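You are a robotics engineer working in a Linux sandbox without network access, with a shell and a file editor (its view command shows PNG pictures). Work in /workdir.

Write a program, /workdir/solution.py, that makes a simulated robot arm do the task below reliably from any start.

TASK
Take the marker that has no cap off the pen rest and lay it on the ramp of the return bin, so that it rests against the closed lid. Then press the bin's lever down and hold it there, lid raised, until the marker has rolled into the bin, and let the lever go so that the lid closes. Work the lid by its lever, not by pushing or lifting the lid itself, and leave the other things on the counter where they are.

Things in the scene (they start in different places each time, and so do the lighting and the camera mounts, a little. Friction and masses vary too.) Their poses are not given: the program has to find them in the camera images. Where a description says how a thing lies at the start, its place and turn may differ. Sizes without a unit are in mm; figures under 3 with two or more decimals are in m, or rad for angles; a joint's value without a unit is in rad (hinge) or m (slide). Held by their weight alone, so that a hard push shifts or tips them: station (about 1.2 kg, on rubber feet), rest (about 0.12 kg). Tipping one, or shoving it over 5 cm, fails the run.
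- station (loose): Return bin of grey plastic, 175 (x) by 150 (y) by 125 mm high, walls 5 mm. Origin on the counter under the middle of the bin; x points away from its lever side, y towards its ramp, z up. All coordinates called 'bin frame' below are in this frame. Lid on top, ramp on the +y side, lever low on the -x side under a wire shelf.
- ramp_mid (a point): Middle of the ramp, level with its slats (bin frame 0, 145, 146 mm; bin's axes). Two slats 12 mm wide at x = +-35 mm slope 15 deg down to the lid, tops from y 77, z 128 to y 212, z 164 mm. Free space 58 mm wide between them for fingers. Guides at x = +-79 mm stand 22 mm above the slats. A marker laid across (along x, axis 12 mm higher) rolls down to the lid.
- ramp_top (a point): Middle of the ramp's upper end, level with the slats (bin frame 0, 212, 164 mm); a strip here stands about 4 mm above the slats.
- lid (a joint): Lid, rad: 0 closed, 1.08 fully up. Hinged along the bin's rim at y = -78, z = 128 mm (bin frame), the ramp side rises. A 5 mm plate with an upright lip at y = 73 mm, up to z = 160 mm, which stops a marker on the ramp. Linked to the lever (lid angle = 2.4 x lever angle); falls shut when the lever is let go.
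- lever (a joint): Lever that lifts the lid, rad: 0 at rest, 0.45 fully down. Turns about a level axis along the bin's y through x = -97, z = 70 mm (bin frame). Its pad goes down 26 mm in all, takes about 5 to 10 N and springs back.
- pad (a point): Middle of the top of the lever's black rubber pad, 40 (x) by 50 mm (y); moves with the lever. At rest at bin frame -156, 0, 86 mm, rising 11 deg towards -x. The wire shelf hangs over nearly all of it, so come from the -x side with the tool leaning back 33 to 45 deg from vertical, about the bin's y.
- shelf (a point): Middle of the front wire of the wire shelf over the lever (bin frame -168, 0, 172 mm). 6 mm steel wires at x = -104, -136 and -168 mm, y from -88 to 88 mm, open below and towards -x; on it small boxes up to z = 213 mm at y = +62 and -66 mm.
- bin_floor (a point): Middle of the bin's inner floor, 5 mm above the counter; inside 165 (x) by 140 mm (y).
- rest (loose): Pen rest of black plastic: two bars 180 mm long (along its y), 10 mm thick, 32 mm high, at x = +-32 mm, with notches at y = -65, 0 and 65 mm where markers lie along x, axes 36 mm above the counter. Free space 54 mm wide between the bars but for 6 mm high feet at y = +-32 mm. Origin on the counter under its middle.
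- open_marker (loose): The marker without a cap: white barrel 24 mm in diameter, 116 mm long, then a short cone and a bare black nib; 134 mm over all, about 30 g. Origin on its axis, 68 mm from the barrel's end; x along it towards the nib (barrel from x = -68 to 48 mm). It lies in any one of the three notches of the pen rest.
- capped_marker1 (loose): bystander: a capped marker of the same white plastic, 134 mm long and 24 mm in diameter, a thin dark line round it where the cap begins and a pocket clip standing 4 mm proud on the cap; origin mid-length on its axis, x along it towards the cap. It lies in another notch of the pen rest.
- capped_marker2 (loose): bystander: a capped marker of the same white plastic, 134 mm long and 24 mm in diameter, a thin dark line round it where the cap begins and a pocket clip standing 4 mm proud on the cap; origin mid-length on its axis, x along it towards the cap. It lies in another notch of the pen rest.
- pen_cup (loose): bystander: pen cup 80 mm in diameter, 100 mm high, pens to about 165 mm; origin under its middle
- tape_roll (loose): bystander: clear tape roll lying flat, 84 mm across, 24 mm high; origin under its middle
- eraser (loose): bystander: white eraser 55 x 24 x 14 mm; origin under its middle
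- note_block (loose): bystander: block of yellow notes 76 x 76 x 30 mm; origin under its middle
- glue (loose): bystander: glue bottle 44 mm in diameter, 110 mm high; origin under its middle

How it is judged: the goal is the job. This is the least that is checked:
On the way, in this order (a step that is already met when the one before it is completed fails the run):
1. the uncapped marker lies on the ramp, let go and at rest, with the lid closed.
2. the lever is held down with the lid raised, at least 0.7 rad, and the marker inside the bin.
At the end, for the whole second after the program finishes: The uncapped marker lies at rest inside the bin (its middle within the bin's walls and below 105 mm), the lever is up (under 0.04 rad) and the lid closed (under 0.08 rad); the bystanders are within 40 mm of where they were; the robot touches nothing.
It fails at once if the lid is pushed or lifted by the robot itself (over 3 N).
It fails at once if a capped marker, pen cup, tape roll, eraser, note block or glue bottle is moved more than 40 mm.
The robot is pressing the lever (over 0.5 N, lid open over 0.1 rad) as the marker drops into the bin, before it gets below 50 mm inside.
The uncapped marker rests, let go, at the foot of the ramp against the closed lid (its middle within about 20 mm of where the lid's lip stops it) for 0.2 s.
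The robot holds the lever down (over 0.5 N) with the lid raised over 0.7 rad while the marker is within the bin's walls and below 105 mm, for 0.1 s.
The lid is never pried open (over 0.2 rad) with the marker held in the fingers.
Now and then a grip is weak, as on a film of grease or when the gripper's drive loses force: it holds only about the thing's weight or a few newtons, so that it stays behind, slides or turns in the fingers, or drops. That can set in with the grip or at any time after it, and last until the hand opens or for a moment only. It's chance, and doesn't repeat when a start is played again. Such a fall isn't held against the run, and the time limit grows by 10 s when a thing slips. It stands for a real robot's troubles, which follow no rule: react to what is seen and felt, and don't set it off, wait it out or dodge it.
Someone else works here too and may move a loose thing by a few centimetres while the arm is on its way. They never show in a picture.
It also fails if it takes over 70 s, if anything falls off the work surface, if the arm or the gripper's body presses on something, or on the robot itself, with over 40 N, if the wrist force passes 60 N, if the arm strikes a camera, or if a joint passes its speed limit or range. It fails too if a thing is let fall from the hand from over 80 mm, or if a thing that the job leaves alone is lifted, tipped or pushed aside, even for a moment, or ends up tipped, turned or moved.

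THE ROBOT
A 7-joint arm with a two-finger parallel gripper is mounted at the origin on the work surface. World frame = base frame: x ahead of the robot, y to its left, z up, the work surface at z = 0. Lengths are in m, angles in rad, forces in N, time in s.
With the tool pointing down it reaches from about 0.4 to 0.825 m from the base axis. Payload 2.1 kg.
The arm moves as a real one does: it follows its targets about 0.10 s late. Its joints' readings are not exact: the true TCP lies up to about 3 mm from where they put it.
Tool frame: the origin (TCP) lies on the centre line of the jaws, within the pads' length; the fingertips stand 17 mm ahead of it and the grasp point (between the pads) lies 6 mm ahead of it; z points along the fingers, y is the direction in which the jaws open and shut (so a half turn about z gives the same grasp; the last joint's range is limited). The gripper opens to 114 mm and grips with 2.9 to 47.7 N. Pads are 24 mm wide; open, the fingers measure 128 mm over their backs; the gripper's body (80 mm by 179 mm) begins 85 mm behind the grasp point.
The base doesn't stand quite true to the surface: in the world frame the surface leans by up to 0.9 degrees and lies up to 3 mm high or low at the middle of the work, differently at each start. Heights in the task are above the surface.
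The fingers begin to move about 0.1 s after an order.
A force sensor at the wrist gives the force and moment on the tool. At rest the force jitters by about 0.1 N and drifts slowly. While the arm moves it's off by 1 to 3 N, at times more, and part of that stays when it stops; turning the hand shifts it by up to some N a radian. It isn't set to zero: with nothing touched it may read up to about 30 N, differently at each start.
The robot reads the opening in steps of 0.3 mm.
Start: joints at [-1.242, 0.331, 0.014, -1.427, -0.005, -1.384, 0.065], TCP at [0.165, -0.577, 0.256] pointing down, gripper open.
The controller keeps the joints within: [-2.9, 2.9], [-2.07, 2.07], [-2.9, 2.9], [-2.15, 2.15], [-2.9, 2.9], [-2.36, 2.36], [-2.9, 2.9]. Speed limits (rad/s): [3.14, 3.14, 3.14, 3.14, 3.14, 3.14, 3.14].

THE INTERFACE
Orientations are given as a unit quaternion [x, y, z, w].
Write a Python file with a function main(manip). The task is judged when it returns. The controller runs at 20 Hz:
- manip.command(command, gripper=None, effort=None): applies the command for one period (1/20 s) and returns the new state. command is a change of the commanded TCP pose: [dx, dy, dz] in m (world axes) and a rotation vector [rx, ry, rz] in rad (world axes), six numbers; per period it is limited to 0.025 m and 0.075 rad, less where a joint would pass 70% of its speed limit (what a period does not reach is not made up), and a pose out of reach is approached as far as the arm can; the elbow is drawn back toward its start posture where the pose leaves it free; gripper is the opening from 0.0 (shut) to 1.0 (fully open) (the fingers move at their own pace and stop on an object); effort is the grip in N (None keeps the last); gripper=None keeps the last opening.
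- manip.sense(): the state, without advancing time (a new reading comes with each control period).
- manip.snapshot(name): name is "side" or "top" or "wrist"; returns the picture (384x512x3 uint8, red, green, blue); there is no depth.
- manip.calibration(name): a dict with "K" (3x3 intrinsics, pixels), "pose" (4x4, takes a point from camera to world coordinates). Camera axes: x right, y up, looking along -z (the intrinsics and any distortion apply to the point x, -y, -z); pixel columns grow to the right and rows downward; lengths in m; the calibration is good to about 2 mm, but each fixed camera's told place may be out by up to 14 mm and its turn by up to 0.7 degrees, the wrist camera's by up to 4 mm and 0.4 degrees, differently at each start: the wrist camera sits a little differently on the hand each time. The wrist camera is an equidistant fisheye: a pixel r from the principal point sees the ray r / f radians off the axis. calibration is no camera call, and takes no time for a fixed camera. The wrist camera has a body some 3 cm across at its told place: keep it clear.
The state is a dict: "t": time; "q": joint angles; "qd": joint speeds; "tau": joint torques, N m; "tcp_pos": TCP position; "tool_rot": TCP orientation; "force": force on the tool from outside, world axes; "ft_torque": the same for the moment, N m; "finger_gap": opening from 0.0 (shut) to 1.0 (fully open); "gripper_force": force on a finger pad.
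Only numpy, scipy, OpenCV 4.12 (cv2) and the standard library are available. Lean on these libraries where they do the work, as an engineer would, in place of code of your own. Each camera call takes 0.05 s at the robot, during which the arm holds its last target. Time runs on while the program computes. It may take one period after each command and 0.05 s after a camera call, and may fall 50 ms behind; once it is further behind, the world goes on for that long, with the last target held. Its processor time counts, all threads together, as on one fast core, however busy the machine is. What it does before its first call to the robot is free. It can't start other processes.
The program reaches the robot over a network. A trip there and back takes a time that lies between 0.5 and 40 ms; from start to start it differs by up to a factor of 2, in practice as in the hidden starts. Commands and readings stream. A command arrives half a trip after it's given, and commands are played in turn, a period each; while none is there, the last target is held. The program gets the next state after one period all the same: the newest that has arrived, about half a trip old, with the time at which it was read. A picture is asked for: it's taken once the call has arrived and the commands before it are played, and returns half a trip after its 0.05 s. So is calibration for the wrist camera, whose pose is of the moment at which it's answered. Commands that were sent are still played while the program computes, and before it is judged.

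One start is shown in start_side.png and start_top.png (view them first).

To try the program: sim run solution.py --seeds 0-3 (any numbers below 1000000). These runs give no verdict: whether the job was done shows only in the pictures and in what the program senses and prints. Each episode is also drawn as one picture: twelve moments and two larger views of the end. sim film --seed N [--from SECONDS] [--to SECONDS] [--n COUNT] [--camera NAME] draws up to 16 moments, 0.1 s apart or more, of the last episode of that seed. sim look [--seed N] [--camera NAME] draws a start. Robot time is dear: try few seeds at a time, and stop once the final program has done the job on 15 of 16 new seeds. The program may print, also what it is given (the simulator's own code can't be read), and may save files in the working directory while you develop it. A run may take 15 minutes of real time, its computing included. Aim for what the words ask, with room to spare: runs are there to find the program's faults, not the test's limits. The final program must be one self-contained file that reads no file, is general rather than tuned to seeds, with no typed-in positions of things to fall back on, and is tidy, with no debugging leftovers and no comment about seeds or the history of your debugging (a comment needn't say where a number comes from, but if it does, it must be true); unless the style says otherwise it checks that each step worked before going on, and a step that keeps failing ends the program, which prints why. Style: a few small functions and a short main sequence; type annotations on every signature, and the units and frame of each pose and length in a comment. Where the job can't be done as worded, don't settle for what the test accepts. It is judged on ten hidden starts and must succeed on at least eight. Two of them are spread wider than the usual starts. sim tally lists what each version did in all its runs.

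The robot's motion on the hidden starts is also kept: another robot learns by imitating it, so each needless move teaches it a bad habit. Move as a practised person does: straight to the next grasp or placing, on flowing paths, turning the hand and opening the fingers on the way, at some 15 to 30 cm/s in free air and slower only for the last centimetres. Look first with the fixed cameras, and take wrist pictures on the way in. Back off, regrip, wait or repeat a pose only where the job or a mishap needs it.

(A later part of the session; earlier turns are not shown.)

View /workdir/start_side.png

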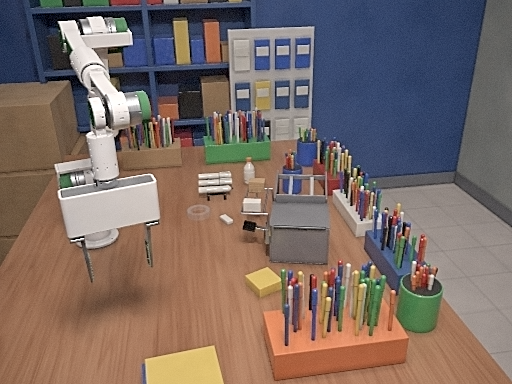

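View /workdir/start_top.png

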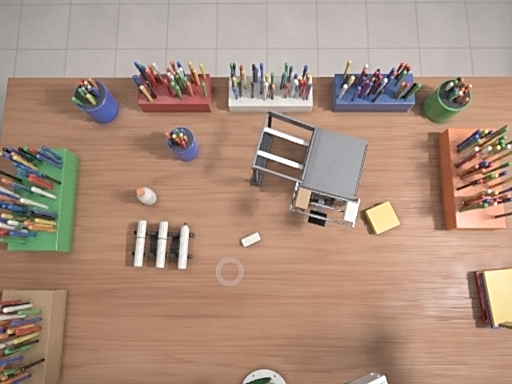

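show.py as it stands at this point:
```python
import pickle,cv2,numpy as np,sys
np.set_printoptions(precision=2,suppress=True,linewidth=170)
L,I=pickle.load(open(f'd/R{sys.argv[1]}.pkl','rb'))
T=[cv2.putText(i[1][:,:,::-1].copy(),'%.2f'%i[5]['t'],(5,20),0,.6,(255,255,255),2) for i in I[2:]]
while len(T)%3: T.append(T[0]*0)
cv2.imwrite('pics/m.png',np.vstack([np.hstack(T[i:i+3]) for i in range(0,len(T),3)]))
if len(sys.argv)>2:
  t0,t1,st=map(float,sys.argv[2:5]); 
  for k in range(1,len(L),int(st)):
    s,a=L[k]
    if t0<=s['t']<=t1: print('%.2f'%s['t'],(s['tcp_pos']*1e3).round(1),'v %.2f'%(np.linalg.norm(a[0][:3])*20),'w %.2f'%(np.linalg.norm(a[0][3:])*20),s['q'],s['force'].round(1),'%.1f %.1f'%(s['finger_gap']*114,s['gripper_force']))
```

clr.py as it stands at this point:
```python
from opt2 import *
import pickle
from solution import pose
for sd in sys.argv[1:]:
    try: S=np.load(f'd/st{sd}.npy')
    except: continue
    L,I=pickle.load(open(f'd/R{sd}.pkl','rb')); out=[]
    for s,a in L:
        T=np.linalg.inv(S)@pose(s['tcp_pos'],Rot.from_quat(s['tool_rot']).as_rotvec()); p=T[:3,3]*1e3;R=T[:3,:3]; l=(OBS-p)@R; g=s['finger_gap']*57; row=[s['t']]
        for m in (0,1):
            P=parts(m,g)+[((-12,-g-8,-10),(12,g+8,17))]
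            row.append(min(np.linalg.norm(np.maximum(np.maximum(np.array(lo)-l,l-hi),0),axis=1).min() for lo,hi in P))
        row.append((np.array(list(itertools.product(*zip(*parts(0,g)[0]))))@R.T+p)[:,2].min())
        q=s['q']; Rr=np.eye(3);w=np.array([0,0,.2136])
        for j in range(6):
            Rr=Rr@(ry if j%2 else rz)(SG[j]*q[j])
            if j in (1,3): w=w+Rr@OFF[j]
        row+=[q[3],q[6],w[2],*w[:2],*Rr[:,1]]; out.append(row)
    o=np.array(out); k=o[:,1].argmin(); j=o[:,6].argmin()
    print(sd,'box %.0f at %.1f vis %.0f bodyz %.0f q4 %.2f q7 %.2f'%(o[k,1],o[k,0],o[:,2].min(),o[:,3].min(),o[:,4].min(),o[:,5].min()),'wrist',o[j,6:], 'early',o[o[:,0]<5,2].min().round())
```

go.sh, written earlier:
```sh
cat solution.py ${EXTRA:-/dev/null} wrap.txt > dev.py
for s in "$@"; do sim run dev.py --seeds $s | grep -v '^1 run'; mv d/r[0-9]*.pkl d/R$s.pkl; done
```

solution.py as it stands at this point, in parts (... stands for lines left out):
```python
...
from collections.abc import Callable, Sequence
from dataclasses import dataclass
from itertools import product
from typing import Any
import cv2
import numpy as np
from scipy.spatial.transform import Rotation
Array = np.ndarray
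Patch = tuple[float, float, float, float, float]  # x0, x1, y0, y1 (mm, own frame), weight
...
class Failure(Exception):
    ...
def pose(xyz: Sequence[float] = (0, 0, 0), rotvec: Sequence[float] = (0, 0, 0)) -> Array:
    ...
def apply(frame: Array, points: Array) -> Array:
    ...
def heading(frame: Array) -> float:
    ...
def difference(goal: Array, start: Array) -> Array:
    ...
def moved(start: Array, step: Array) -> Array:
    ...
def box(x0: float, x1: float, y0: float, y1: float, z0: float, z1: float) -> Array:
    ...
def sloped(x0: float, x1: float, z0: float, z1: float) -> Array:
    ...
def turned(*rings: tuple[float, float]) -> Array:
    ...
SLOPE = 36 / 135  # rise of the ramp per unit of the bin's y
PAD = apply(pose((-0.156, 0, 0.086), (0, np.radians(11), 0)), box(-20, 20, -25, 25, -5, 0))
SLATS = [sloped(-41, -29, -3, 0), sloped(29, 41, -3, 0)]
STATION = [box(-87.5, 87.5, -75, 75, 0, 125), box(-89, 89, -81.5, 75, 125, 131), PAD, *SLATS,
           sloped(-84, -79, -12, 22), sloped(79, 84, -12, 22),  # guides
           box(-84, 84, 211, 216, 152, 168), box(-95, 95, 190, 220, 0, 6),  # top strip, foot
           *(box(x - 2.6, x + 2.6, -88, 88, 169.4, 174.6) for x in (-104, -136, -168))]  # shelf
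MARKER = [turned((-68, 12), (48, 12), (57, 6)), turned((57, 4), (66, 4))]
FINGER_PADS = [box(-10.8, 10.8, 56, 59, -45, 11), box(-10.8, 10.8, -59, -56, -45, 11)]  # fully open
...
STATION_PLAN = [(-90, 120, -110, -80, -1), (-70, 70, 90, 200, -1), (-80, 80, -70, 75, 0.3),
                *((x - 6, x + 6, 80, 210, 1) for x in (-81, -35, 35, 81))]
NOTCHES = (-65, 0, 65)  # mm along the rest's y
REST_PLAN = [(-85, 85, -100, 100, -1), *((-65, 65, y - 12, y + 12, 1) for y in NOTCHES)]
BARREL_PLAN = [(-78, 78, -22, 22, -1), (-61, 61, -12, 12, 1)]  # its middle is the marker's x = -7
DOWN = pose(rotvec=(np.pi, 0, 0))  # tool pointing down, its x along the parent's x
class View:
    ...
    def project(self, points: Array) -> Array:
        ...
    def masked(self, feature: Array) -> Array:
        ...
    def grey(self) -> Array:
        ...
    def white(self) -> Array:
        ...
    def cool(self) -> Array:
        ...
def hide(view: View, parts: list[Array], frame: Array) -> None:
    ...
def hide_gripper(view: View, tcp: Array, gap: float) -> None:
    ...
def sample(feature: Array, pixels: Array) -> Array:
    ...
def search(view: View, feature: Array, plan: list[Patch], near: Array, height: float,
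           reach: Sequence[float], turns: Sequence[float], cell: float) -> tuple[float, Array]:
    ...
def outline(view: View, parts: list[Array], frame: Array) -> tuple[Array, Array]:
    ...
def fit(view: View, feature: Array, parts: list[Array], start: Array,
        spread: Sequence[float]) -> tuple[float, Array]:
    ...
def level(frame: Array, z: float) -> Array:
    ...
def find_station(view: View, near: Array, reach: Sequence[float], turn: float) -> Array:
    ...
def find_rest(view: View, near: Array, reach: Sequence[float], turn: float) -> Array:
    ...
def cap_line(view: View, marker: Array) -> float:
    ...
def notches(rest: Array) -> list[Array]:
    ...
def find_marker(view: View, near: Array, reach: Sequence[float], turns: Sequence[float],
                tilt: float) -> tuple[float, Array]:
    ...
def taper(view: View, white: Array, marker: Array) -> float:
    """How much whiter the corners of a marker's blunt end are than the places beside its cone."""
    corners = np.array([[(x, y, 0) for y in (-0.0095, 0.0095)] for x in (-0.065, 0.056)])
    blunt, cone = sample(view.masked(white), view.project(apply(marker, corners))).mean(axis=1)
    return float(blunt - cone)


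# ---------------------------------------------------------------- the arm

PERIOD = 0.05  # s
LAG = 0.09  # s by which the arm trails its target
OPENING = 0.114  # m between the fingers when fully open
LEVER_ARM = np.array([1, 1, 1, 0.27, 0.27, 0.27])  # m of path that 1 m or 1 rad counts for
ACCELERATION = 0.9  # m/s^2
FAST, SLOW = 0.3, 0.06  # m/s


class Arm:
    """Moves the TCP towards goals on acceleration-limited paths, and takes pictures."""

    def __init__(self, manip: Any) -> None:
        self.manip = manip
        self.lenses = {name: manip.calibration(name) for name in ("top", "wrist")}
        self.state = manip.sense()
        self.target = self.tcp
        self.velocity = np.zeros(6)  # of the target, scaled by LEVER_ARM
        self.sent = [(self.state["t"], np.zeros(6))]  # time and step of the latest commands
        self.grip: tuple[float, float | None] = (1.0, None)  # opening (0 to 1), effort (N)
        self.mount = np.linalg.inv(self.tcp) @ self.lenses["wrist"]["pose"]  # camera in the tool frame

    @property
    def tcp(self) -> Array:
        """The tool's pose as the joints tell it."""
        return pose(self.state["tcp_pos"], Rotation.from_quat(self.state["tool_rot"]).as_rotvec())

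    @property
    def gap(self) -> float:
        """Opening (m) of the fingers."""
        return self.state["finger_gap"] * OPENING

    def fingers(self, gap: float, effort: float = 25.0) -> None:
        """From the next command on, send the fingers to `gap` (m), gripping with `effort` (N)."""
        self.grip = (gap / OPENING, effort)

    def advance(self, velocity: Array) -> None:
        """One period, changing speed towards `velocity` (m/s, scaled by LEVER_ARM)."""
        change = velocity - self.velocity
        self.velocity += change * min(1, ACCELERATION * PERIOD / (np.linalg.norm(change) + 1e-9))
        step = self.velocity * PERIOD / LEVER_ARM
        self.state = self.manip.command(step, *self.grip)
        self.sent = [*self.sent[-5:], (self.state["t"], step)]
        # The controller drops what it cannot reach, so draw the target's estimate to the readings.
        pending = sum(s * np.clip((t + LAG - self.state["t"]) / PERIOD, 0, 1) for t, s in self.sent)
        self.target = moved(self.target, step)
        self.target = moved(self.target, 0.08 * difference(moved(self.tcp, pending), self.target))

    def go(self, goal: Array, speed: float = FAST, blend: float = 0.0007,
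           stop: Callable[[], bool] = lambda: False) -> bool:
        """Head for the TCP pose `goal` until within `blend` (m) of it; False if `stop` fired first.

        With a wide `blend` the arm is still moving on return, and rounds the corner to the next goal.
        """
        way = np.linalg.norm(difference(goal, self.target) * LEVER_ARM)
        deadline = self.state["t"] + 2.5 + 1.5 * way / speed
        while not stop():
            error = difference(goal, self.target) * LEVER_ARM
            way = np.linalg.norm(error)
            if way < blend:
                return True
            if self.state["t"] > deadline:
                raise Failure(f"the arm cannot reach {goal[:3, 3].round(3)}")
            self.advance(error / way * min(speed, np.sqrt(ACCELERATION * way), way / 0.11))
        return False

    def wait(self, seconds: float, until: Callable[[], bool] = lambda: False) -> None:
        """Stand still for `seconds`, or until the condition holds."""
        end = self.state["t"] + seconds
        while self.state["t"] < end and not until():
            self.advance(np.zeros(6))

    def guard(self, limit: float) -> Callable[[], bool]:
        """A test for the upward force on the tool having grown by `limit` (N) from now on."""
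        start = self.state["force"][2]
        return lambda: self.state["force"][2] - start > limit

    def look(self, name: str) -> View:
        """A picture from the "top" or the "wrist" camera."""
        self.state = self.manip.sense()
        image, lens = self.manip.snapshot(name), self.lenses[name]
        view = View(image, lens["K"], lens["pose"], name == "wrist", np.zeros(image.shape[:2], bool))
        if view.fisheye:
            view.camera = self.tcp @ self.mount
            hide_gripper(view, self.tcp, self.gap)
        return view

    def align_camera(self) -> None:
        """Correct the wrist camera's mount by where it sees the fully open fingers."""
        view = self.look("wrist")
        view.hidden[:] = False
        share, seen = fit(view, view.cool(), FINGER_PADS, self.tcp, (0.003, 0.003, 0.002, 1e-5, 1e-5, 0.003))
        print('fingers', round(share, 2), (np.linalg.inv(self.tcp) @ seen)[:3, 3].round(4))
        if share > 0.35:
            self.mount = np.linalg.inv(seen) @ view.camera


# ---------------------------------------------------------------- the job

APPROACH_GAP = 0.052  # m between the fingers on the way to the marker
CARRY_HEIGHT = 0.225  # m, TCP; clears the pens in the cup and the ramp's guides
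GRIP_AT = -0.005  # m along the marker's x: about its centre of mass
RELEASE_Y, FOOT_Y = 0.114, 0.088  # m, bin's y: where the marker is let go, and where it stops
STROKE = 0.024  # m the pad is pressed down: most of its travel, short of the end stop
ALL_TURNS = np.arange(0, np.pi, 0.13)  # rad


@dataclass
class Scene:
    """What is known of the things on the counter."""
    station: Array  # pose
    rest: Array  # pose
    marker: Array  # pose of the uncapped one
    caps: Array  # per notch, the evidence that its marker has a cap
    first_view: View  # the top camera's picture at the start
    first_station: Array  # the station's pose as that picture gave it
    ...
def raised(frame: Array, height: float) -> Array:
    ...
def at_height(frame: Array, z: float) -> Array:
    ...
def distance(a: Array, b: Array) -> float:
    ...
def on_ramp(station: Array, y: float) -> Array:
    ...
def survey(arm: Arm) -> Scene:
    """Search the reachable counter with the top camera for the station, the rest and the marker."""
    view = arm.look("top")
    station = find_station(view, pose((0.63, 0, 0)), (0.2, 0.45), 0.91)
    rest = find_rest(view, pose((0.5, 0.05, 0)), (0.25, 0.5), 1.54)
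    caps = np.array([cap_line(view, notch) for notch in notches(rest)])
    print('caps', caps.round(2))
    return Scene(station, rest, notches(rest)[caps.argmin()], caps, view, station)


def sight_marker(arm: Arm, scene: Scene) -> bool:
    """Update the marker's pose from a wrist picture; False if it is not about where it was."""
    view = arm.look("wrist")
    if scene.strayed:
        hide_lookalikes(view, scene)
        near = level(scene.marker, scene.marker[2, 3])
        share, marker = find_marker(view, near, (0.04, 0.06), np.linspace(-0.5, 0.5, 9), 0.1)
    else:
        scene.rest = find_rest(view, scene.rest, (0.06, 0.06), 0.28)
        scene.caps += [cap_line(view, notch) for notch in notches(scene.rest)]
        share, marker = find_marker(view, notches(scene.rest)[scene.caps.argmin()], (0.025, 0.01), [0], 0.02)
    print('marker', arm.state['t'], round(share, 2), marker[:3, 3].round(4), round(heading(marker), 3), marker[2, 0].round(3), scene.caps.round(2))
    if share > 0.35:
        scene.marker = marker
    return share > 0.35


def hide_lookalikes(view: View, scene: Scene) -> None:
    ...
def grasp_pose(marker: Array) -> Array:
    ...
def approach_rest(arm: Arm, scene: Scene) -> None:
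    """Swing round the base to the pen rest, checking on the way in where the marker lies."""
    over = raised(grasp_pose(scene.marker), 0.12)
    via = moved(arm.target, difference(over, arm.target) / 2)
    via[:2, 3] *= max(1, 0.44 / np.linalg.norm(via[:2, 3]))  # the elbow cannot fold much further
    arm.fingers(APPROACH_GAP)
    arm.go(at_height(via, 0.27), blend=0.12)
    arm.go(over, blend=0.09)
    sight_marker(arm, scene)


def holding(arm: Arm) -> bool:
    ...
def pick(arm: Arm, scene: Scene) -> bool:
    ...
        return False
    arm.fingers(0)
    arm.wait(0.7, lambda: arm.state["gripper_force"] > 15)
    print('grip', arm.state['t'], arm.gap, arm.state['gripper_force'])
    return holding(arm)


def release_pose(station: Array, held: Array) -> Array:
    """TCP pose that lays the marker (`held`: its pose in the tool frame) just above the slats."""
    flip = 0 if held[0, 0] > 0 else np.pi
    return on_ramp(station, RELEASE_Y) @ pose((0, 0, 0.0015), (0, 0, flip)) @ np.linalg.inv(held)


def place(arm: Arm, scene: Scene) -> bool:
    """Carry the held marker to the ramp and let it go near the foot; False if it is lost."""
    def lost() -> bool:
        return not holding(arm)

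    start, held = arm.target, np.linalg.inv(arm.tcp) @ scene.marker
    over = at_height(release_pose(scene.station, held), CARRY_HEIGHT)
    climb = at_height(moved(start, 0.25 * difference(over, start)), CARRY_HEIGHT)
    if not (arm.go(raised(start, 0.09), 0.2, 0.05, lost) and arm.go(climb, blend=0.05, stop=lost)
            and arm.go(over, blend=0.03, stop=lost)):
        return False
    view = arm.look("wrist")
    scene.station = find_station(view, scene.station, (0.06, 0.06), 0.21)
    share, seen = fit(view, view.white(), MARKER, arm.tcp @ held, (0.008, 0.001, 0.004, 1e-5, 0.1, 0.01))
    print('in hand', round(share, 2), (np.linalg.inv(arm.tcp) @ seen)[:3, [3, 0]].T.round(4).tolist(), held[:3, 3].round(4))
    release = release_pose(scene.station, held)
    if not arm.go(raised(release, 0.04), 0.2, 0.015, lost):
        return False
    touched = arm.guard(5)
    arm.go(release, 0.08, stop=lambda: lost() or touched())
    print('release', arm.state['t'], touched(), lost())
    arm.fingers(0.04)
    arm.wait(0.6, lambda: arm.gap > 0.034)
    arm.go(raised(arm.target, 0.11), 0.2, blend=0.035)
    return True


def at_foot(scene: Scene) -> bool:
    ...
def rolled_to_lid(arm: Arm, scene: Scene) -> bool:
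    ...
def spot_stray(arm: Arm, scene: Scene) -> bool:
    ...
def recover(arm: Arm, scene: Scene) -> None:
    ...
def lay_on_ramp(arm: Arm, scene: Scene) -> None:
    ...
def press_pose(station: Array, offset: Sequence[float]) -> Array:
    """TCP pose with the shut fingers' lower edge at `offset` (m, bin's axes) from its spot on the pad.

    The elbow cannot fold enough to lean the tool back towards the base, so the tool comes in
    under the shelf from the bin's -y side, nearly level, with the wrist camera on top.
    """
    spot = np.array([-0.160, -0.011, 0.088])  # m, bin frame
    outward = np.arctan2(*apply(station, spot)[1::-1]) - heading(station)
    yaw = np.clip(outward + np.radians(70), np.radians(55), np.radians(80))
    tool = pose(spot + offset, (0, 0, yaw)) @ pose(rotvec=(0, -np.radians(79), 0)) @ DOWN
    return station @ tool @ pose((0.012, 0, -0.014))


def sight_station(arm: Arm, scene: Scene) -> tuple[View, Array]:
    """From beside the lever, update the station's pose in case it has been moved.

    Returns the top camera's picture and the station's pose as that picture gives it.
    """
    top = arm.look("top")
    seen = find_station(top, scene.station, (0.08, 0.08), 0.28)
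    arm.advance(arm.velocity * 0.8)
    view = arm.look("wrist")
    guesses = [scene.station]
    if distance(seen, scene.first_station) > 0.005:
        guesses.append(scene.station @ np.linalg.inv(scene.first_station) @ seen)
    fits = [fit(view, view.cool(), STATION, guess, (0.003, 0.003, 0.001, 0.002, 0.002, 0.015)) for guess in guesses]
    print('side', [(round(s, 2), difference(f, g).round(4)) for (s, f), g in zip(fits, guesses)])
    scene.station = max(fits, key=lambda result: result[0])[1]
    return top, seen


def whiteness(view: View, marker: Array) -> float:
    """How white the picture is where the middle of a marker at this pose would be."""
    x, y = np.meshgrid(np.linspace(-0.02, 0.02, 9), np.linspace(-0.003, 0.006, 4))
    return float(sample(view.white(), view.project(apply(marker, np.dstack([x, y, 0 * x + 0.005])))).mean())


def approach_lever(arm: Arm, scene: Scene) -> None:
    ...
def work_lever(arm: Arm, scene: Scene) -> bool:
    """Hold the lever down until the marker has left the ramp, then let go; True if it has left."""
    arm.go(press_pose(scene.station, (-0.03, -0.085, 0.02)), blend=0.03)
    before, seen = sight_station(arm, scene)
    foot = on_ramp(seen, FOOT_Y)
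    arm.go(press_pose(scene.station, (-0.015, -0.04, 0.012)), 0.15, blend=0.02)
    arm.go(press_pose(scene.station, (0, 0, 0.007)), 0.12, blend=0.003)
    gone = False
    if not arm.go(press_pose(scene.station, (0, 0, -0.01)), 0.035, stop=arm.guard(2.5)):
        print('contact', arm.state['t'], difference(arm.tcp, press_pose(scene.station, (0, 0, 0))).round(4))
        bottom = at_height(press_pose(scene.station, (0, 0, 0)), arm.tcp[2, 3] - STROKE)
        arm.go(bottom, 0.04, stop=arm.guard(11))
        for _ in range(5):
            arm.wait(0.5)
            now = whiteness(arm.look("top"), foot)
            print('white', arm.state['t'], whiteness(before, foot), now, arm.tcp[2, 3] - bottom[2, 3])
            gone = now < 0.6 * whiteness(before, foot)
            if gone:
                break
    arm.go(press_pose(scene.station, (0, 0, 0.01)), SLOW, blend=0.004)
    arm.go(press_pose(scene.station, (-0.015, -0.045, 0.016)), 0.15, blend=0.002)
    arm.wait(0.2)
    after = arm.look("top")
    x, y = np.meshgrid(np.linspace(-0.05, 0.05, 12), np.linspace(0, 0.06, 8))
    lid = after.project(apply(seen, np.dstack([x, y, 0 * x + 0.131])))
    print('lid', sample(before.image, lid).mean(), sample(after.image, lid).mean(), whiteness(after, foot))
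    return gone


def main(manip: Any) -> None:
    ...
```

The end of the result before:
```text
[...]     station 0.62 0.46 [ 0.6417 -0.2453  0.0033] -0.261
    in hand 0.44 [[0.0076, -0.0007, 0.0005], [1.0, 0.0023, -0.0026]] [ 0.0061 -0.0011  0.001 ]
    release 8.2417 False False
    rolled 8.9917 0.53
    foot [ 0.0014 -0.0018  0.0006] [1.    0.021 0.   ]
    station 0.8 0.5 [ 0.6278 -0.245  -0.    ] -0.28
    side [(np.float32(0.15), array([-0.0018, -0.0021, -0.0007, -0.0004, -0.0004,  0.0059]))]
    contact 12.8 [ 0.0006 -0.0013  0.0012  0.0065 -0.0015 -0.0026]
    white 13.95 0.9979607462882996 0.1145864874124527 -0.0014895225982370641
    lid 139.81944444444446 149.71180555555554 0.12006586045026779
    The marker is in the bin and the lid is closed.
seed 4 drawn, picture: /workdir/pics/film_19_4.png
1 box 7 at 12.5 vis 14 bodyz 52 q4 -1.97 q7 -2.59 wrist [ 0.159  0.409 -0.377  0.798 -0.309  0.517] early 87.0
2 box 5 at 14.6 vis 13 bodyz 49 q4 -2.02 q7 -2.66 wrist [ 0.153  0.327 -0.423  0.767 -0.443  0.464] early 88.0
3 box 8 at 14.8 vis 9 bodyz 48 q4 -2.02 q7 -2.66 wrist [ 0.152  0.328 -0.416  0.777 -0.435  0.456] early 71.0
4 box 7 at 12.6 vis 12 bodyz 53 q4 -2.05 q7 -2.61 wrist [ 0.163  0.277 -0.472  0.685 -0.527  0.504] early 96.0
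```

```bash
cd /workdir; python3 show.py 2 6.3 8.8 1 | cut -c1-45,90-; python3 show.py 3 6.0 7.4 2| cut -c1-45;  python3 -c "
import pickle
for s in (2,3): print([(i[0],i[5]['t']) for i in pickle.load(open(f'd/R{s}.pkl','rb'))[1]])"; sim film --seed 2 --from 6.8 --to 8.3 --n 16 --camera wrist
```

```text
6.33 [538.9 148.3 213.9] v 0.30 w 0.05 [ 0.25   0.2 -12.1] 23.5 25.0
6.38 [547.5 136.  214.7] v 0.30 w 0.05 [ 0.23   0.6 -12.3] 23.5 25.0
6.42 [556.3 123.8 215.4] v 0.30 w 0.05 [ 0.21  -1.5 -12.4] 23.5 25.0
6.47 [565.  111.6 216.2] v 0.30 w 0.05 [ 0.19   0.6 -10.3] 23.5 25.0
6.53 [573.7  99.4 217. ] v 0.30 w 0.05 [ 0.18  -2.4 -12.9] 23.5 25.0
6.58 [582.4  87.2 217.7] v 0.30 w 0.05 [ 0.16  -1.2 -13.7] 23.5 25.0
6.62 [591.1  75.  218.5] v 0.30 w 0.05 [ 0.14  -2.8 -12.1] 23.5 25.0
6.67 [599.8  62.8 219.2] v 0.30 w 0.05 [ 0.12  -1.5 -13.4] 23.5 25.0
6.72 [608.4  50.6 220. ] v 0.30 w 0.05 [ 0.1    1.2 -12.7] 23.5 25.0
6.78 [617.1  38.4 220.7] v 0.29 w 0.05 [ 0.08   0.7 -12.5] 23.5 25.0
6.83 [625.6  26.2 221.4] v 0.27 w 0.05 [ 0.06  -0.5 -10.9] 23.5 25.0
6.88 [633.7  14.4 222. ] v 0.24 w 0.05 [ 0.05-1.7 -8.6] 23.5 25.0
6.92 [641.1   3.2 222.5] v 0.22 w 0.04 [ 0.03-1.5 -9.1] 23.5 25.0
6.97 [647.9  -7.6 223. ] v 0.20 w 0.04 [ 0.01  -2.1 -12.4] 23.5 25.0
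7.03 [653.8 -17.5 223.5] v 0.17 w 0.03 [-0.    -0.3 -12. ] 23.5 25.0
7.12 [661.8 -30.9 223.7] v 0.15 w 0.02 [-0.02  -1.6 -11.5] 23.5 25.0
7.17 [662.7 -34.  223.6] v 0.14 w 0.00 [-0.03  -0.5 -11.2] 23.5 25.0
7.22 [665.7 -36.9 221.7] v 0.13 w 0.01 [-0.03  -0.  -10.9] 23.5 25.0
7.28 [670.1 -42.1 218.2] v 0.12 w 0.03 [-0.04  -2.9 -10. ] 23.5 25.0
7.33 [670.5 -48.1 214.6] v 0.12 w 0.04 [-0.04  -1.  -11.5] 23.5 25.0
7.38 [670.5 -53.8 210.4] v 0.08 w 0.01 [-0.05  -0.7 -10.5] 23.5 25.0
7.42 [668.4 -57.9 205.6] v 0.08 w 0.01 [-0.05  -3.4 -12.2] 23.5 25.0
7.47 [666.6 -58.9 201.1] v 0.08 w 0.01 [-0.05  -2.7 -11.2] 23.5 25.0
7.53 [665.4 -56.8 196.6] v 0.08 w 0.01 [-0.05  -0.4 -10.5] 23.5 25.0
7.58 [665.1 -54.6 192.2] v 0.08 w 0.01 [-0.05  -1.9 -10.7] 23.5 25.0
7.62 [665.3 -53.6 188. ] v 0.08 w 0.01 [-0.05  -1.3 -11.2] 23.5 25.0
7.67 [665.8 -54.6 183.9] v 0.08 w 0.02 [-0.05  -1.7 -11.2] 23.5 25.0
7.72 [665.3 -55.  179.8] v 0.08 w 0.02 [-0.05  -1.9 -12.9] 23.5 25.0
7.78 [664.3 -55.2 175.7] v 0.08 w 0.02 [-0.05  -0.3 -12.3] 23.5 25.0
7.83 [663.9 -55.3 172.3] v 0.08 w 0.02 [-0.05-2.7 -5.8] 23.5 25.0
7.88 [664.2 -55.4 169.8] v 0.03 w 0.01 [-0.05-2.6 -5.7] 23.5 25.0
7.92 [664.2 -55.8 167.1] v 0.00 w 0.00 [-0.05-2.3 -6.4] 23.5 25.0
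7.97 [661.9 -55.3 164.1] v 0.00 w 0.00 [-0.05  -1.4 -11.3] 26.4 0.0
8.03 [659.4 -54.4 162.4] v 0.00 w 0.00 [-0.05  -1.1 -11.3] 31.9 0.0
8.07 [659.7 -53.5 162. ] v 0.00 w 0.00 [-0.05  -0.5 -10.4] 37.0 0.0
8.12 [660.  -53.3 162.2] v 0.04 w 0.00 [-0.05-2.  -9.9] 39.1 0.4
8.18 [659.9 -53.4 162.2] v 0.09 w 0.00 [-0.05  -2.4 -10. ] 39.6 0.8
8.22 [660.  -53.1 162.7] v 0.13 w 0.00 [-0.05  -0.5 -12.1] 39.9 0.0
8.28 [660.2 -53.7 166.1] v 0.18 w 0.00 [-0.05  -1.1 -12.7] 39.9 0.0
8.32 [659.9 -53.9 173.4] v 0.20 w 0.00 [-0.05  -1.2 -12.1] 39.9 0.0
8.38 [660.6 -53.6 183. ] v 0.20 w 0.01 [-0.05  -1.1 -12.2] 39.9 0.0
8.43 [661.4 -52.9 193.3] v 0.20 w 0.01 [-0.05  -2.6 -11.6] 39.9 0.0
8.47 [661.8 -51.9 203.5] v 0.20 w 0.01 [-0.05  -2.9 -10.4] 39.9 0.0
8.53 [662.1 -50.6 213.7] v 0.20 w 0.01 [-0.05  -2.  -11.3] 39.9 0.0
8.57 [662.3 -49.8 223.7] v 0.19 w 0.01 [-0.05  -2.  -13.1] 39.9 0.0
8.68 [663.1 -50.5 240.1] v 0.17 w 0.14 [-0.05  -0.4 -10.4] 39.9 0.0
8.72 [661.9 -50.7 244.9] v 0.16 w 0.26 [-0.05  -1.3 -14. ] 39.9 0.0
8.78 [660.6 -51.5 251.5] v 0.15 w 0.39 [-0.06  -1.7 -12.3] 37.0 0.0
6.09 [508.5 201.9 203. ] v 0.27 w 0.04 [ 0.31
6.19 [522.3 182.6 210.9] v 0.30 w 0.04 [ 0.29
6.29 [539.4 157.5 213.3] v 0.30 w 0.04 [ 0.25
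6.39 [556.4 132.5 214.9] v 0.30 w 0.04 [ 0.21
6.49 [573.4 107.8 216.5] v 0.30 w 0.04 [ 0.18
6.59 [590.3  83.  218.1] v 0.30 w 0.04 [ 0.14
6.69 [607.2  58.3 219.7] v 0.30 w 0.03 [ 0.1 
6.79 [624.   33.6 221.1] v 0.27 w 0.03 [ 0.06
6.89 [639.5   9.5 222.4] v 0.23 w 0.02 [ 0.03
6.99 [652.2 -12.1 223.4] v 0.18 w 0.02 [-0.  
7.14 [661.2 -29.6 223.8] v 0.11 w 0.04 [-0.03
7.24 [669.8 -36.2 220.3] v 0.07 w 0.05 [-0.04
7.34 [672.3 -42.5 214.5] v 0.11 w 0.04 [-0.05
[('wrist', 0.0), ('top', 0.05), ('wrist', 3.3167), ('wrist', 3.9667), ('wrist', 7.025), ('wrist', 8.575), ('top', 11.175), ('wrist', 11.275), ('top', 13.775), ('top', 15.125)]
[('wrist', 0.0), ('top', 0.05), ('wrist', 3.2833), ('wrist', 3.9417), ('wrist', 6.9917), ('wrist', 8.9417), ('top', 11.4417), ('wrist', 11.5417), ('top', 14.0417), ('top', 15.4417)]
picture: /workdir/pics/part_0_2.png
```

View /workdir/pics/part_0_2.png

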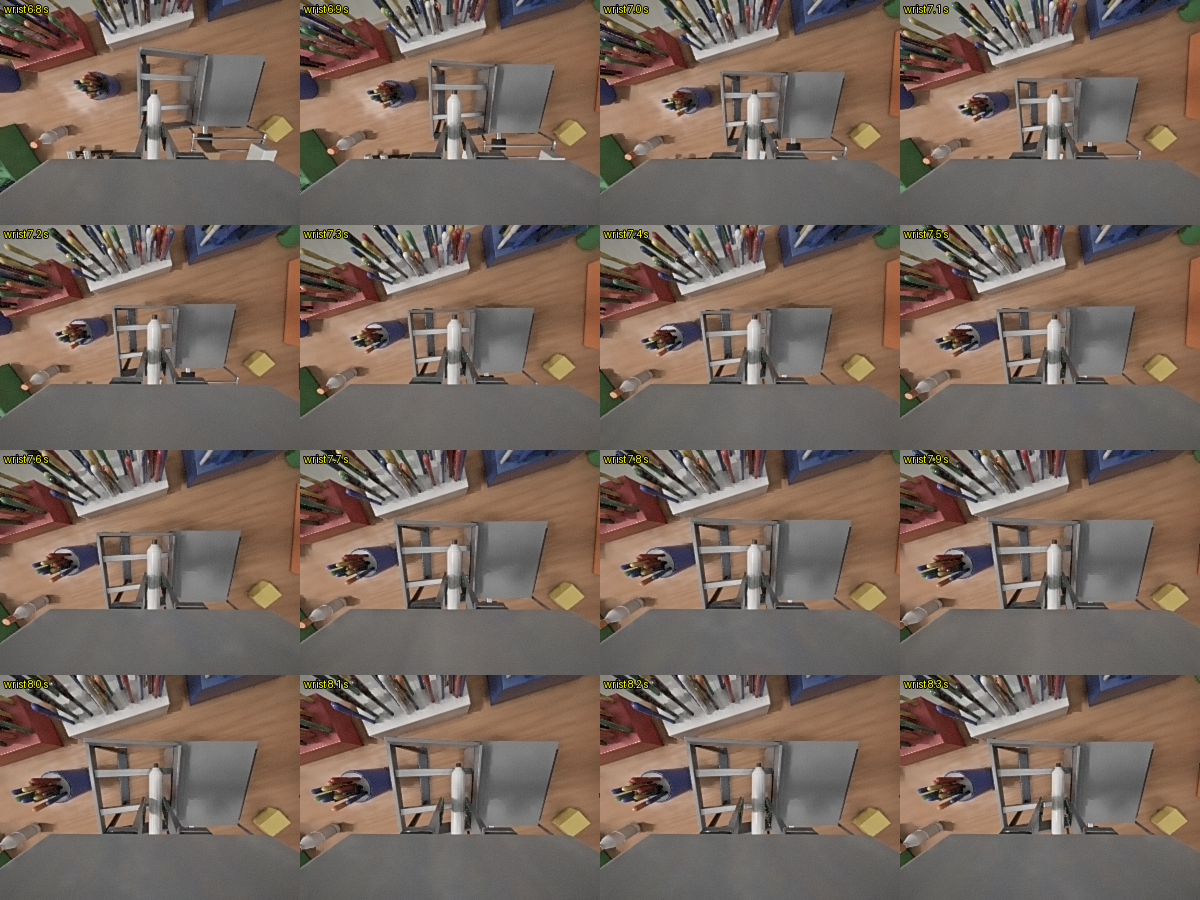

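```bash
cd /workdir; sim film --seed 2 --from 6.8 --to 8.3 --n 16 --camera side;  sim film --seed 3 --from 5.7 --to 7.2 --n 16 --camera side; python3 - <<'E'
import cv2,numpy as np,glob
for f in sorted(glob.glob('pics/part_*'))[-2:]:
    im=cv2.imread(f,0).astype(np.float32); T=[im[r*225:(r+1)*225,c*300:(c+1)*300][125:150,150:205] for r in range(4) for c in range(4)]
    print(f,[round(float(np.abs(t-T[0]).mean()),1) for t in T],[round(float(np.abs(t-T[-1]).mean()),1) for t in T])
E
```

```text
picture: /workdir/pics/part_1_2.png
picture: /workdir/pics/part_2_3.png
pics/part_1_2.png [0.0, 2.0, 3.6, 4.8, 5.4, 5.7, 5.9, 5.8, 5.5, 21.6, 21.5, 21.5, 21.2, 21.0, 20.9, 21.3] [21.3, 20.7, 19.5, 19.2, 19.4, 19.8, 19.6, 19.4, 19.0, 1.3, 1.2, 1.0, 0.8, 1.0, 1.0, 0.0]
pics/part_2_3.png [0.0, 0.4, 0.8, 1.0, 1.1, 0.9, 1.0, 1.1, 1.4, 2.0, 33.6, 33.5, 32.9, 32.6, 33.1, 33.1] [33.1, 33.1, 33.1, 33.1, 33.1, 33.0, 33.0, 33.0, 33.1, 32.9, 5.3, 4.5, 3.2, 2.1, 0.7, 0.0]
```

```bash
cd /workdir; python3 - <<'E'
s=open('solution.py').read()
def rep(a,b,new):
    global s
    i=s.index(a); j=s.index(b,i); s=s[:i]+new+s[j:]
s=s.replace("0.114, 0.088","0.128, 0.087")
rep("    first_station: Array","    strayed",'''    passed_station: Array  # the station's pose as the wrist camera gave it on the way to the rest
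    top_station: Array  # the station's pose as the top camera gave it soon after
''')
s=s.replace("caps, view, station)","caps, view, station, station)")
s=s.replace('''blend=0.12)
    arm.go(over, blend=0.09)
''','''blend=0.12)
    scene.station = scene.passed_station = find_station(arm.look("wrist"), scene.station, (0.06, 0.06), 0.21)
    arm.go(over, blend=0.08)
''')
rep("def pick(","def release_pose",'''def home_in(arm: Arm, goal: Callable[[], Array], sight: Callable[[], bool], stop: Callable[[], bool]) -> bool:
    """Lower the TCP to `goal()`, starting over if `sight` shows that the goal has been moved.

    Looks once just clear of the goal and once there. False if `sight` fails or `stop` fires.
    """
    for _ in range(5):
        aim = goal()
        if not (arm.go(raised(aim, 0.07), 0.25, 0.03, stop) and arm.go(raised(aim, 0.032), 0.18, 0.007, stop)
                and sight()):
            return False
        if distance(goal(), aim) > 0.008:
            continue
        aim, touched = goal(), arm.guard(5)
        arm.go(aim, 0.08, stop=lambda: stop() or touched())
        print('down', arm.state['t'], touched(), difference(arm.tcp, aim).round(4))
        if stop() or not sight():
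            return False
        if distance(goal(), aim) < 0.008:
            return True
        arm.go(raised(arm.target, 0.04), 0.15, 0.01, stop)
    return False


def pick(arm: Arm, scene: Scene) -> bool:
    """Come down on the marker and grip it; True if it is held."""
    if not home_in(arm, lambda: grasp_pose(scene.marker), lambda: sight_marker(arm, scene), lambda: False):
        return False
    if distance(grasp_pose(scene.marker), arm.tcp) > 0.012:  # the fingers stand on something
        return False
    arm.fingers(0)
    arm.wait(PERIOD)
    if not scene.strayed:  # the arm is clear of the station while the fingers close
        scene.top_station = find_station(arm.look("top"), scene.top_station, (0.06, 0.06), 0.21)
    arm.wait(0.7, lambda: arm.state["gripper_force"] > 15)
    print('grip', arm.state['t'], arm.gap, arm.state['gripper_force'])
    return holding(arm)


''')
rep('''    view = arm.look("wrist")
    scene.station = find_station(view, scene.station, (0.06, 0.06), 0.21)
    share, seen''',"    arm.fingers(0.04)",'''    sight()
    if not home_in(arm, lambda: release_pose(scene.station, held), sight, lost):
        return False
''')
s=s.replace('''    start, held = arm.target,''','''    def sight() -> bool:
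        view = arm.look("wrist")
        share, seen = fit(view, view.white(), MARKER, arm.tcp @ held, (0.008, 0.001, 0.004, 1e-5, 0.1, 0.01))
        print('in hand', round(share, 2), (np.linalg.inv(arm.tcp) @ seen)[:3, [3, 0]].T.round(4).tolist(), held[:3, 3].round(4))
        hide(view, MARKER, arm.tcp @ held)
        scene.station = find_station(view, scene.station, (0.06, 0.06), 0.21)
        return True

    start, held = arm.target,''')
s=s.replace("arm.go(over, blend=0.03, stop=lost)","arm.go(over, blend=0.06, stop=lost)")
rep("def sight_station","def whiteness",'''def sight_station(arm: Arm, scene: Scene) -> tuple[View, Array]:
    """From the top camera, update the station's pose if it has been moved since the placing.

    Returns the picture, and the station's pose as that picture gives it.
    """
    view = arm.look("top")
    seen = find_station(view, scene.top_station, (0.06, 0.06), 0.21)
    corrected = scene.passed_station @ np.linalg.inv(scene.top_station) @ seen
    print('check', distance(seen, scene.top_station), difference(corrected, scene.station).round(4))
    if min(distance(seen, scene.top_station), distance(corrected, scene.station)) > 0.008:
        scene.station = corrected
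    return view, seen


''')
s=s.replace("np.radians(79)","np.radians(81)").replace("(-0.015, -0.04, 0.012)), 0.15","(-0.015, -0.04, 0.008)), 0.15").replace("(-0.015, -0.045, 0.016)","(-0.015, -0.045, 0.009)").replace("(0, 0, 0.01)), SLOW, blend=0.004","(0, 0, 0.008)), SLOW, blend=0.003").replace("(-0.03, -0.085, 0.02)","(-0.03, -0.085, 0.012)")
s=s.replace("STROKE = 0.024","STROKE = 0.023")
open('solution.py','w').write(s)
E
bash go.sh 2 5 6 7 8 9; python3 clr.py 2 5 6 7 8 9
```

```text
seed 2: ran (22.27 s)
  peaks (forces smoothed over 0.04 s; joint_speed as a share of its limit): {'wrist_N': 5.63, 'joint_speed': 0.63}; upsets: ['station was moved 19 mm at 7.9 s']
  printed:
    fingers 0.84 [-0.0028  0.0004  0.0005]
    station 0.81 0.5 [ 0.6505 -0.16    0.    ] -0.273
    rest 0.74 [0.476 0.346] -0.21
    caps [0.03 0.13 0.16]
    station 0.38 0.08 [ 0.602  -0.1523  0.0026] -0.147
    rest 0.71 [0.456 0.346] -0.21
    marker 3.3 0.69 [0.4487 0.2778 0.0363] -0.212 0.0 [0.04 0.61 0.64]
    rest 0.72 [0.46  0.345] -0.21
    marker 4.0583 0.73 [0.4486 0.2782 0.0371] -0.215 0.001 [0.07 1.21 1.34]
    down 4.6583 False [ 0.0001  0.0002  0.0016 -0.0005  0.0007  0.0007]
    rest 0.62 [0.463 0.345] -0.21
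    marker 4.6583 0.72 [0.4487 0.2781 0.0382] -0.213 0.001 [0.11 1.82 1.93]
    station 0.82 0.51 [ 0.6506 -0.1602  0.    ] -0.271
    grip 5.1083 0.02354701426809935 24.99726176261902
    in hand 0.53 [[0.006, -0.0002, 0.0001], [1.0, -0.0002, 0.0013]] [ 0.0059 -0.0006  0.0004]
    station 0.55 0.4 [ 0.6372 -0.1615  0.0015] -0.261
    in hand 0.49 [[0.0057, -0.0, -0.0009], [0.9998, 0.0004, -0.0201]] [ 0.0059 -0.0006  0.0004]
    station 0.56 0.54 [ 6.364e-01 -1.607e-01  4.000e-04] -0.262
    down 8.0083 True [ 0.0007 -0.0027  0.0096 -0.0026 -0.0006 -0.0027]
    in hand 0.52 [[0.0066, -0.0001, 0.0001], [0.9991, -0.0041, 0.0416]] [ 0.0059 -0.0006  0.0004]
    station 0.62 0.48 [ 6.543e-01 -1.549e-01  6.000e-04] -0.261
    in hand 0.43 [[0.004, -0.0001, -0.0001], [0.9999, -0.0028, 0.0155]] [ 0.0059 -0.0006  0.0004]
    station 0.57 0.54 [ 6.547e-01 -1.552e-01  5.000e-04] -0.261
    down 9.7583 True [ 0.0014 -0.0049  0.0025 -0.0086 -0.0049 -0.0012]
    in hand 0.43 [[0.0039, -0.0001, 0.0002], [0.9995, -0.0038, 0.031]] [ 0.0059 -0.0006  0.0004]
    station 0.55 0.48 [ 6.544e-01 -1.549e-01  6.000e-04] -0.26
    rolled 10.5667 0.75
    foot [-0.0147  0.001  -0.0001] [-1.     0.001  0.001]
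    station 0.73 0.43 [ 0.6685 -0.1548  0.    ] -0.274
    check 0.018705689308701496 [-0.0354  0.0101  0.0019 -0.0015  0.0006  0.1106]
    lid 129.06597222222223 128.95833333333334 1.0
    station 0.74 0.43 [ 0.6685 -0.1547  0.    ] -0.275
    check 0.01869457706473065 [-0.0001  0.0001  0.      0.0001 -0.0001 -0.0006]
    lid 128.95138888888889 128.61458333333334 1.0
    station 0.73 0.43 [ 0.6685 -0.1549  0.    ] -0.274
    check 0.018637329589873224 [-0.     -0.0001  0.      0.     -0.0001 -0.0002]
    lid 128.95138888888889 128.73958333333334 1.0
    Stopped: the marker did not roll into the bin in three presses
seed 2 drawn, picture: /workdir/pics/film_20_2.png
seed 5: ran (17.12 s)
  peaks (forces smoothed over 0.04 s; joint_speed as a share of its limit): {'wrist_N': 8.4, 'joint_speed': 0.64}
  printed:
    fingers 0.67 [0.0032 0.001  0.0009]
    station 0.85 0.53 [ 0.5951 -0.1067 -0.    ] -0.211
    rest 0.59 [0.368 0.322] -0.21
    caps [0.16 0.18 0.01]
    station 0.53 0.27 [ 0.5968 -0.1162 -0.0013] -0.191
    rest 0.64 [0.36  0.324] -0.21
    marker 3.6083 0.73 [0.38   0.3875 0.0364] -0.22 -0.001 [0.69 0.74 0.03]
    rest 0.56 [0.36  0.324] -0.21
    marker 4.3583 0.65 [0.3796 0.386  0.0387] -0.222 0.001 [1.21 1.19 0.04]
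    down 4.9583 False [ 0.0005  0.0007  0.0014 -0.0001  0.0009  0.0025]
    rest 0.46 [0.363 0.319] -0.21
    marker 4.9583 0.63 [0.3806 0.3859 0.0405] -0.22 -0.001 [1.65 1.68 0.07]
    station 0.86 0.53 [ 0.5954 -0.1067 -0.    ] -0.21
    grip 5.4083 0.02354701426809935 24.999430775642395
    in hand 0.36 [[0.0061, -0.0002, -0.0006], [1.0, 0.0003, 0.0021]] [ 0.0063 -0.0005 -0.0005]
    station 0.74 0.5 [ 5.983e-01 -1.020e-01 -4.000e-04] -0.195
    in hand 0.43 [[0.006, -0.0002, -0.001], [1.0, 0.0006, -0.0091]] [ 0.0063 -0.0005 -0.0005]
    station 0.58 0.44 [ 5.993e-01 -1.042e-01 -3.000e-04] -0.194
    down 8.5167 False [-0.0002 -0.0019  0.0008 -0.0008  0.0018 -0.0055]
    in hand 0.42 [[0.0062, -0.0001, -0.0013], [1.0, 0.0006, -0.0096]] [ 0.0063 -0.0005 -0.0005]
    station 0.49 0.4 [ 5.994e-01 -1.040e-01 -1.000e-04] -0.194
    rolled 9.3167 0.43
    foot [ 0.001  -0.0006  0.0007] [1.    0.002 0.001]
    station 0.76 0.46 [ 0.5949 -0.1071 -0.    ] -0.212
    check 0.0008884869131527138 [-0.0031 -0.0126 -0.0012 -0.0038  0.0002  0.0001]
    contact 13.3167 [ 0.0003 -0.0002 -0.0026  0.0099  0.0037 -0.0029]
    white 14.4667 1.0 0.10657244175672531 -0.0009616920359866443
    lid 137.82291666666666 139.48958333333334 0.11204943060874939
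    The marker is in the bin and the lid is closed.
seed 5 drawn, picture: /workdir/pics/film_21_5.png
seed 6: ran (17.02 s, 0.1 s of it while the program computed)
  peaks (forces smoothed over 0.04 s; joint_speed as a share of its limit): {'wrist_N': 9.34, 'joint_speed': 0.61}
  printed:
    fingers 0.63 [-0.0002  0.0015 -0.0017]
    station 0.89 0.49 [ 0.5691 -0.2498  0.    ] -0.164
    rest 0.74 [0.396 0.242] -0.07
    caps [0.16 0.16 0.03]
    station 0.69 0.37 [ 0.5703 -0.2425  0.005 ] -0.16
    rest 0.74 [0.397 0.25 ] -0.07
    marker 3.5083 0.75 [0.4072 0.3152 0.0365] -0.066 -0.0 [0.8  0.83 0.03]
    rest 0.66 [0.404 0.245] -0.07
    marker 4.2583 0.75 [0.4085 0.3121 0.0396] -0.057 -0.001 [1.48 1.52 0.04]
    down 4.8583 False [ 0.0007  0.0005  0.0018 -0.0001 -0.0005  0.0025]
    rest 0.58 [0.404 0.241] -0.07
    marker 4.8583 0.75 [0.4097 0.3117 0.0395] -0.058 0.001 [2.21 2.19 0.08]
    station 0.91 0.5 [ 0.5695 -0.2497  0.    ] -0.161
    grip 5.3083 0.02354701426809935 24.998982846736908
    in hand 0.41 [[0.0071, -0.0006, 0.0018], [0.9993, 0.0033, -0.0363]] [ 0.0067 -0.0002  0.0018]
    station 0.62 0.45 [ 0.5713 -0.2427  0.0056] -0.162
    in hand 0.42 [[0.0073, 0.0001, 0.0026], [1.0, 0.0033, 0.0076]] [ 0.0067 -0.0002  0.0018]
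    station 0.57 0.51 [ 0.5708 -0.2436  0.0056] -0.163
    down 8.5167 False [-0.0003 -0.0014  0.0009 -0.0006  0.0013 -0.0044]
    in hand 0.49 [[0.0072, -0.0002, 0.002], [1.0, 0.0018, 0.0044]] [ 0.0067 -0.0002  0.0018]
    station 0.48 0.49 [ 0.5711 -0.2435  0.0049] -0.162
    rolled 9.3167 0.62
    foot [-0.0001 -0.      0.0007] [ 1.     0.013 -0.001]
    station 0.86 0.45 [ 0.5697 -0.2498  0.    ] -0.159
    check 0.0004453192752009733 [-0.0005  0.0009  0.     -0.0005  0.0011  0.0027]
    contact 13.2167 [ 0.0004 -0.0012 -0.0025  0.0089 -0.0005 -0.0042]
    white 14.3167 1.0 0.16991841793060303 -0.0020267812165088717
    lid 153.23611111111111 152.75694444444446 0.2030235081911087
    The marker is in the bin and the lid is closed.
seed 6 drawn, picture: /workdir/pics/film_22_6.png
seed 7: ran (2.94 s, 0.08 s of it while the program computed)
  peaks (forces smoothed over 0.04 s; joint_speed as a share of its limit): {'wrist_N': 2.06, 'joint_speed': 0.14}
  printed:
    fingers 0.71 [ 0.0001 -0.0011 -0.0007]
    station 0.79 0.42 [ 0.6673 -0.13    0.    ] -0.221
    rest 0.69 [0.456 0.322] 0.21
    caps [0.01 0.24 0.27]
    station 0.32 0.07 [ 0.6027 -0.114   0.0034] -0.057
    Stopped: the return bin is not to be seen
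seed 7 drawn, picture: /workdir/pics/film_23_7.png
seed 8: ran (22.58 s, 0.06 s of it while the program computed)
  peaks (forces smoothed over 0.04 s; joint_speed as a share of its limit): {'wrist_N': 3.27, 'joint_speed': 0.65}; upsets: ['station was moved 16 mm at 8.6 s']
  printed:
    fingers 0.77 [-0.0007 -0.0013 -0.0008]
    station 0.86 0.49 [ 0.6458 -0.0692  0.    ] -0.029
    rest 0.75 [0.484 0.338] -0.07
    caps [0.26 0.15 0.01]
    station 0.43 0.09 [ 6.107e-01 -9.420e-02  2.000e-04] 0.03
    rest 0.68 [0.477 0.351] -0.07
    marker 3.8167 0.78 [0.4845 0.4152 0.0359] -0.041 0.002 [0.92 0.82 0.03]
    rest 0.55 [0.477 0.347] -0.07
    marker 4.5667 0.76 [0.4847 0.4137 0.0359] -0.041 0.001 [1.4  1.36 0.05]
    down 5.2167 False [0.     0.0009 0.0016 0.001  0.0007 0.0015]
    rest 0.48 [0.481 0.346] -0.07
    marker 5.2167 0.71 [0.4851 0.4139 0.0376] -0.042 0.0 [1.9  1.89 0.06]
    station 0.88 0.5 [ 0.6457 -0.0691  0.    ] -0.029
    grip 5.6667 0.02354701426809935 24.999563992023468
    in hand 0.49 [[0.0065, -0.0001, -0.0001], [1.0, 0.002, -0.0033]] [ 0.0066 -0.0004 -0.0001]
    station 0.74 0.46 [ 0.6432 -0.0613  0.0028] -0.02
    in hand 0.51 [[0.0067, 0.0001, -0.0], [1.0, 0.0038, -0.0015]] [ 0.0066 -0.0004 -0.0001]
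    station 0.59 0.48 [ 0.643  -0.0605  0.002 ] -0.02
    down 8.775 False [-0.0004 -0.0024  0.0012 -0.0017  0.002  -0.0039]
    in hand 0.56 [[0.0069, -0.0, -0.0008], [1.0, 0.0051, 0.0005]] [ 0.0066 -0.0004 -0.0001]
    station 0.6 0.44 [ 0.6518 -0.0474  0.002 ] -0.019
    in hand 0.51 [[0.0067, 0.0, -0.0007], [1.0, 0.0031, -0.0083]] [ 0.0066 -0.0004 -0.0001]
    station 0.59 0.45 [ 0.6519 -0.0476  0.002 ] -0.021
    down 10.275 False [ 0.0001 -0.0005  0.0015 -0.0001  0.0003 -0.0007]
    in hand 0.52 [[0.0067, 0.0001, 0.0001], [1.0, 0.0027, -0.0092]] [ 0.0066 -0.0004 -0.0001]
    station 0.5 0.41 [ 0.6519 -0.0474  0.0021] -0.02
    rolled 11.075 0.47
    foot [0.0006 0.0022 0.0021] [ 1.     0.017 -0.001]
    station 0.78 0.41 [ 0.6546 -0.0577  0.    ] -0.031
    check 0.014503270362086165 [-0.0329 -0.0349 -0.002   0.0019  0.0011  0.0483]
    lid 171.45138888888889 171.05208333333334 0.998885989189148
    station 0.79 0.42 [ 0.6546 -0.0576  0.    ] -0.03
    check 0.014484310463127956 [-0.0001  0.0001  0.      0.     -0.0002  0.0009]
    lid 171.02430555555554 170.69097222222223 0.9989966154098511
    station 0.79 0.43 [ 0.6546 -0.0575  0.    ] -0.03
    check 0.014559680812248952 [-0.0001  0.0001  0.      0.0002 -0.      0.0004]
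    lid 170.90972222222223 170.18402777777777 0.998254120349884
    Stopped: the marker did not roll into the bin in three presses
seed 8 drawn, picture: /workdir/pics/film_24_8.png
seed 9: ran (18.69 s, 0.06 s of it while the program computed)
  peaks (forces smoothed over 0.04 s; joint_speed as a share of its limit): {'wrist_N': 8.09, 'joint_speed': 0.64}; upsets: ['station was moved 22 mm at 8.6 s']
  printed:
    fingers 0.6 [ 0.0003  0.0016 -0.0008]
    station 0.86 0.5 [ 0.6037 -0.1219  0.    ] -0.038
    rest 0.64 [0.408 0.394] 0.21
    caps [0.08 0.03 0.14]
    station 0.62 0.31 [ 0.5912 -0.125   0.0017] -0.016
    rest 0.54 [0.388 0.39 ] 0.28
    marker 3.8167 0.5 [0.3924 0.3924 0.0336] 0.264 -0.0 [0.55 0.03 0.61]
    rest 0.5 [0.392 0.391] 0.28
    marker 4.5667 0.69 [0.393  0.3901 0.0345] 0.266 0.001 [0.96 0.07 1.16]
    down 5.2167 False [ 0.0006  0.0003  0.0013  0.0002 -0.      0.0025]
    rest 0.45 [0.392 0.391] 0.28
    marker 5.2167 0.63 [0.3933 0.3901 0.0358] 0.263 -0.0 [1.44 0.08 1.72]
    station 0.89 0.49 [ 0.604  -0.1209  0.    ] -0.035
    grip 5.675 0.02354701426809935 24.999870657920837
    in hand 0.38 [[0.0063, -0.0004, 0.0001], [0.9999, 0.0068, -0.0157]] [ 0.0061 -0.0006  0.0003]
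    station 0.59 0.4 [ 0.5929 -0.1254  0.003 ] -0.021
    in hand 0.45 [[0.0059, -0.0002, -0.0002], [1.0, 0.0049, 0.0085]] [ 0.0061 -0.0006  0.0003]
    station 0.56 0.42 [ 0.5919 -0.1259  0.0021] -0.02
    down 8.675 True [ 0.0004 -0.0028  0.0098 -0.0012  0.001  -0.0094]
    in hand 0.34 [[0.0058, -0.0005, -0.0006], [0.9997, 0.0062, -0.0257]] [ 0.0061 -0.0006  0.0003]
    station 0.43 0.43 [ 0.573  -0.137   0.0027] -0.019
    in hand 0.42 [[0.0057, -0.0002, -0.0008], [0.9997, 0.0074, -0.0247]] [ 0.0061 -0.0006  0.0003]
    station 0.57 0.4 [ 0.5729 -0.1369  0.0026] -0.021
    down 10.2333 False [-0.0002  0.0001  0.0011  0.0002  0.0008 -0.    ]
    in hand 0.45 [[0.0056, -0.0002, -0.0008], [0.9998, 0.0067, -0.0169]] [ 0.0061 -0.0006  0.0003]
    station 0.44 0.39 [ 0.5729 -0.1369  0.0028] -0.02
    rolled 11.0333 0.43
    foot [0.0029 0.0015 0.0007] [1.    0.017 0.001]
    station 0.78 0.48 [ 0.5853 -0.1309  0.    ] -0.031
    check 0.02125662885599505 [-0.0002  0.0015 -0.0011  0.0019  0.0005  0.0077]
    contact 14.9333 [ 0.0005 -0.0003 -0.0021  0.0116  0.0011 -0.0037]
    white 16.0333 1.0 0.12398331612348557 -0.0008843363582305142
    lid 150.39236111111111 152.32638888888889 0.12939301133155823
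    The marker is in the bin and the lid is closed.
seed 9 drawn, picture: /workdir/pics/film_25_9.png
2 box 0 at 13.2 vis 0 bodyz 65 q4 -2.02 q7 -2.69 wrist [ 0.16   0.293 -0.416  0.77  -0.477  0.424] early 48.0
5 box 11 at 13.0 vis 14 bodyz 48 q4 -2.06 q7 -2.81 wrist [ 0.137  0.3   -0.384  0.839 -0.439  0.32 ] early 37.0
6 box 9 at 7.2 vis 9 bodyz 47 q4 -2.08 q7 -2.69 wrist [ 0.147  0.205 -0.487  0.694 -0.576  0.433] early 34.0
8 box 0 at 13.6 vis 0 bodyz 65 q4 -2.01 q7 -2.72 wrist [ 0.157  0.313 -0.394  0.808 -0.434  0.399] early 15.0
9 box 11 at 2.5 vis 11 bodyz 48 q4 -2.03 q7 -2.79 wrist [ 0.143  0.245 -0.43   0.791 -0.508  0.341] early 11.0
```

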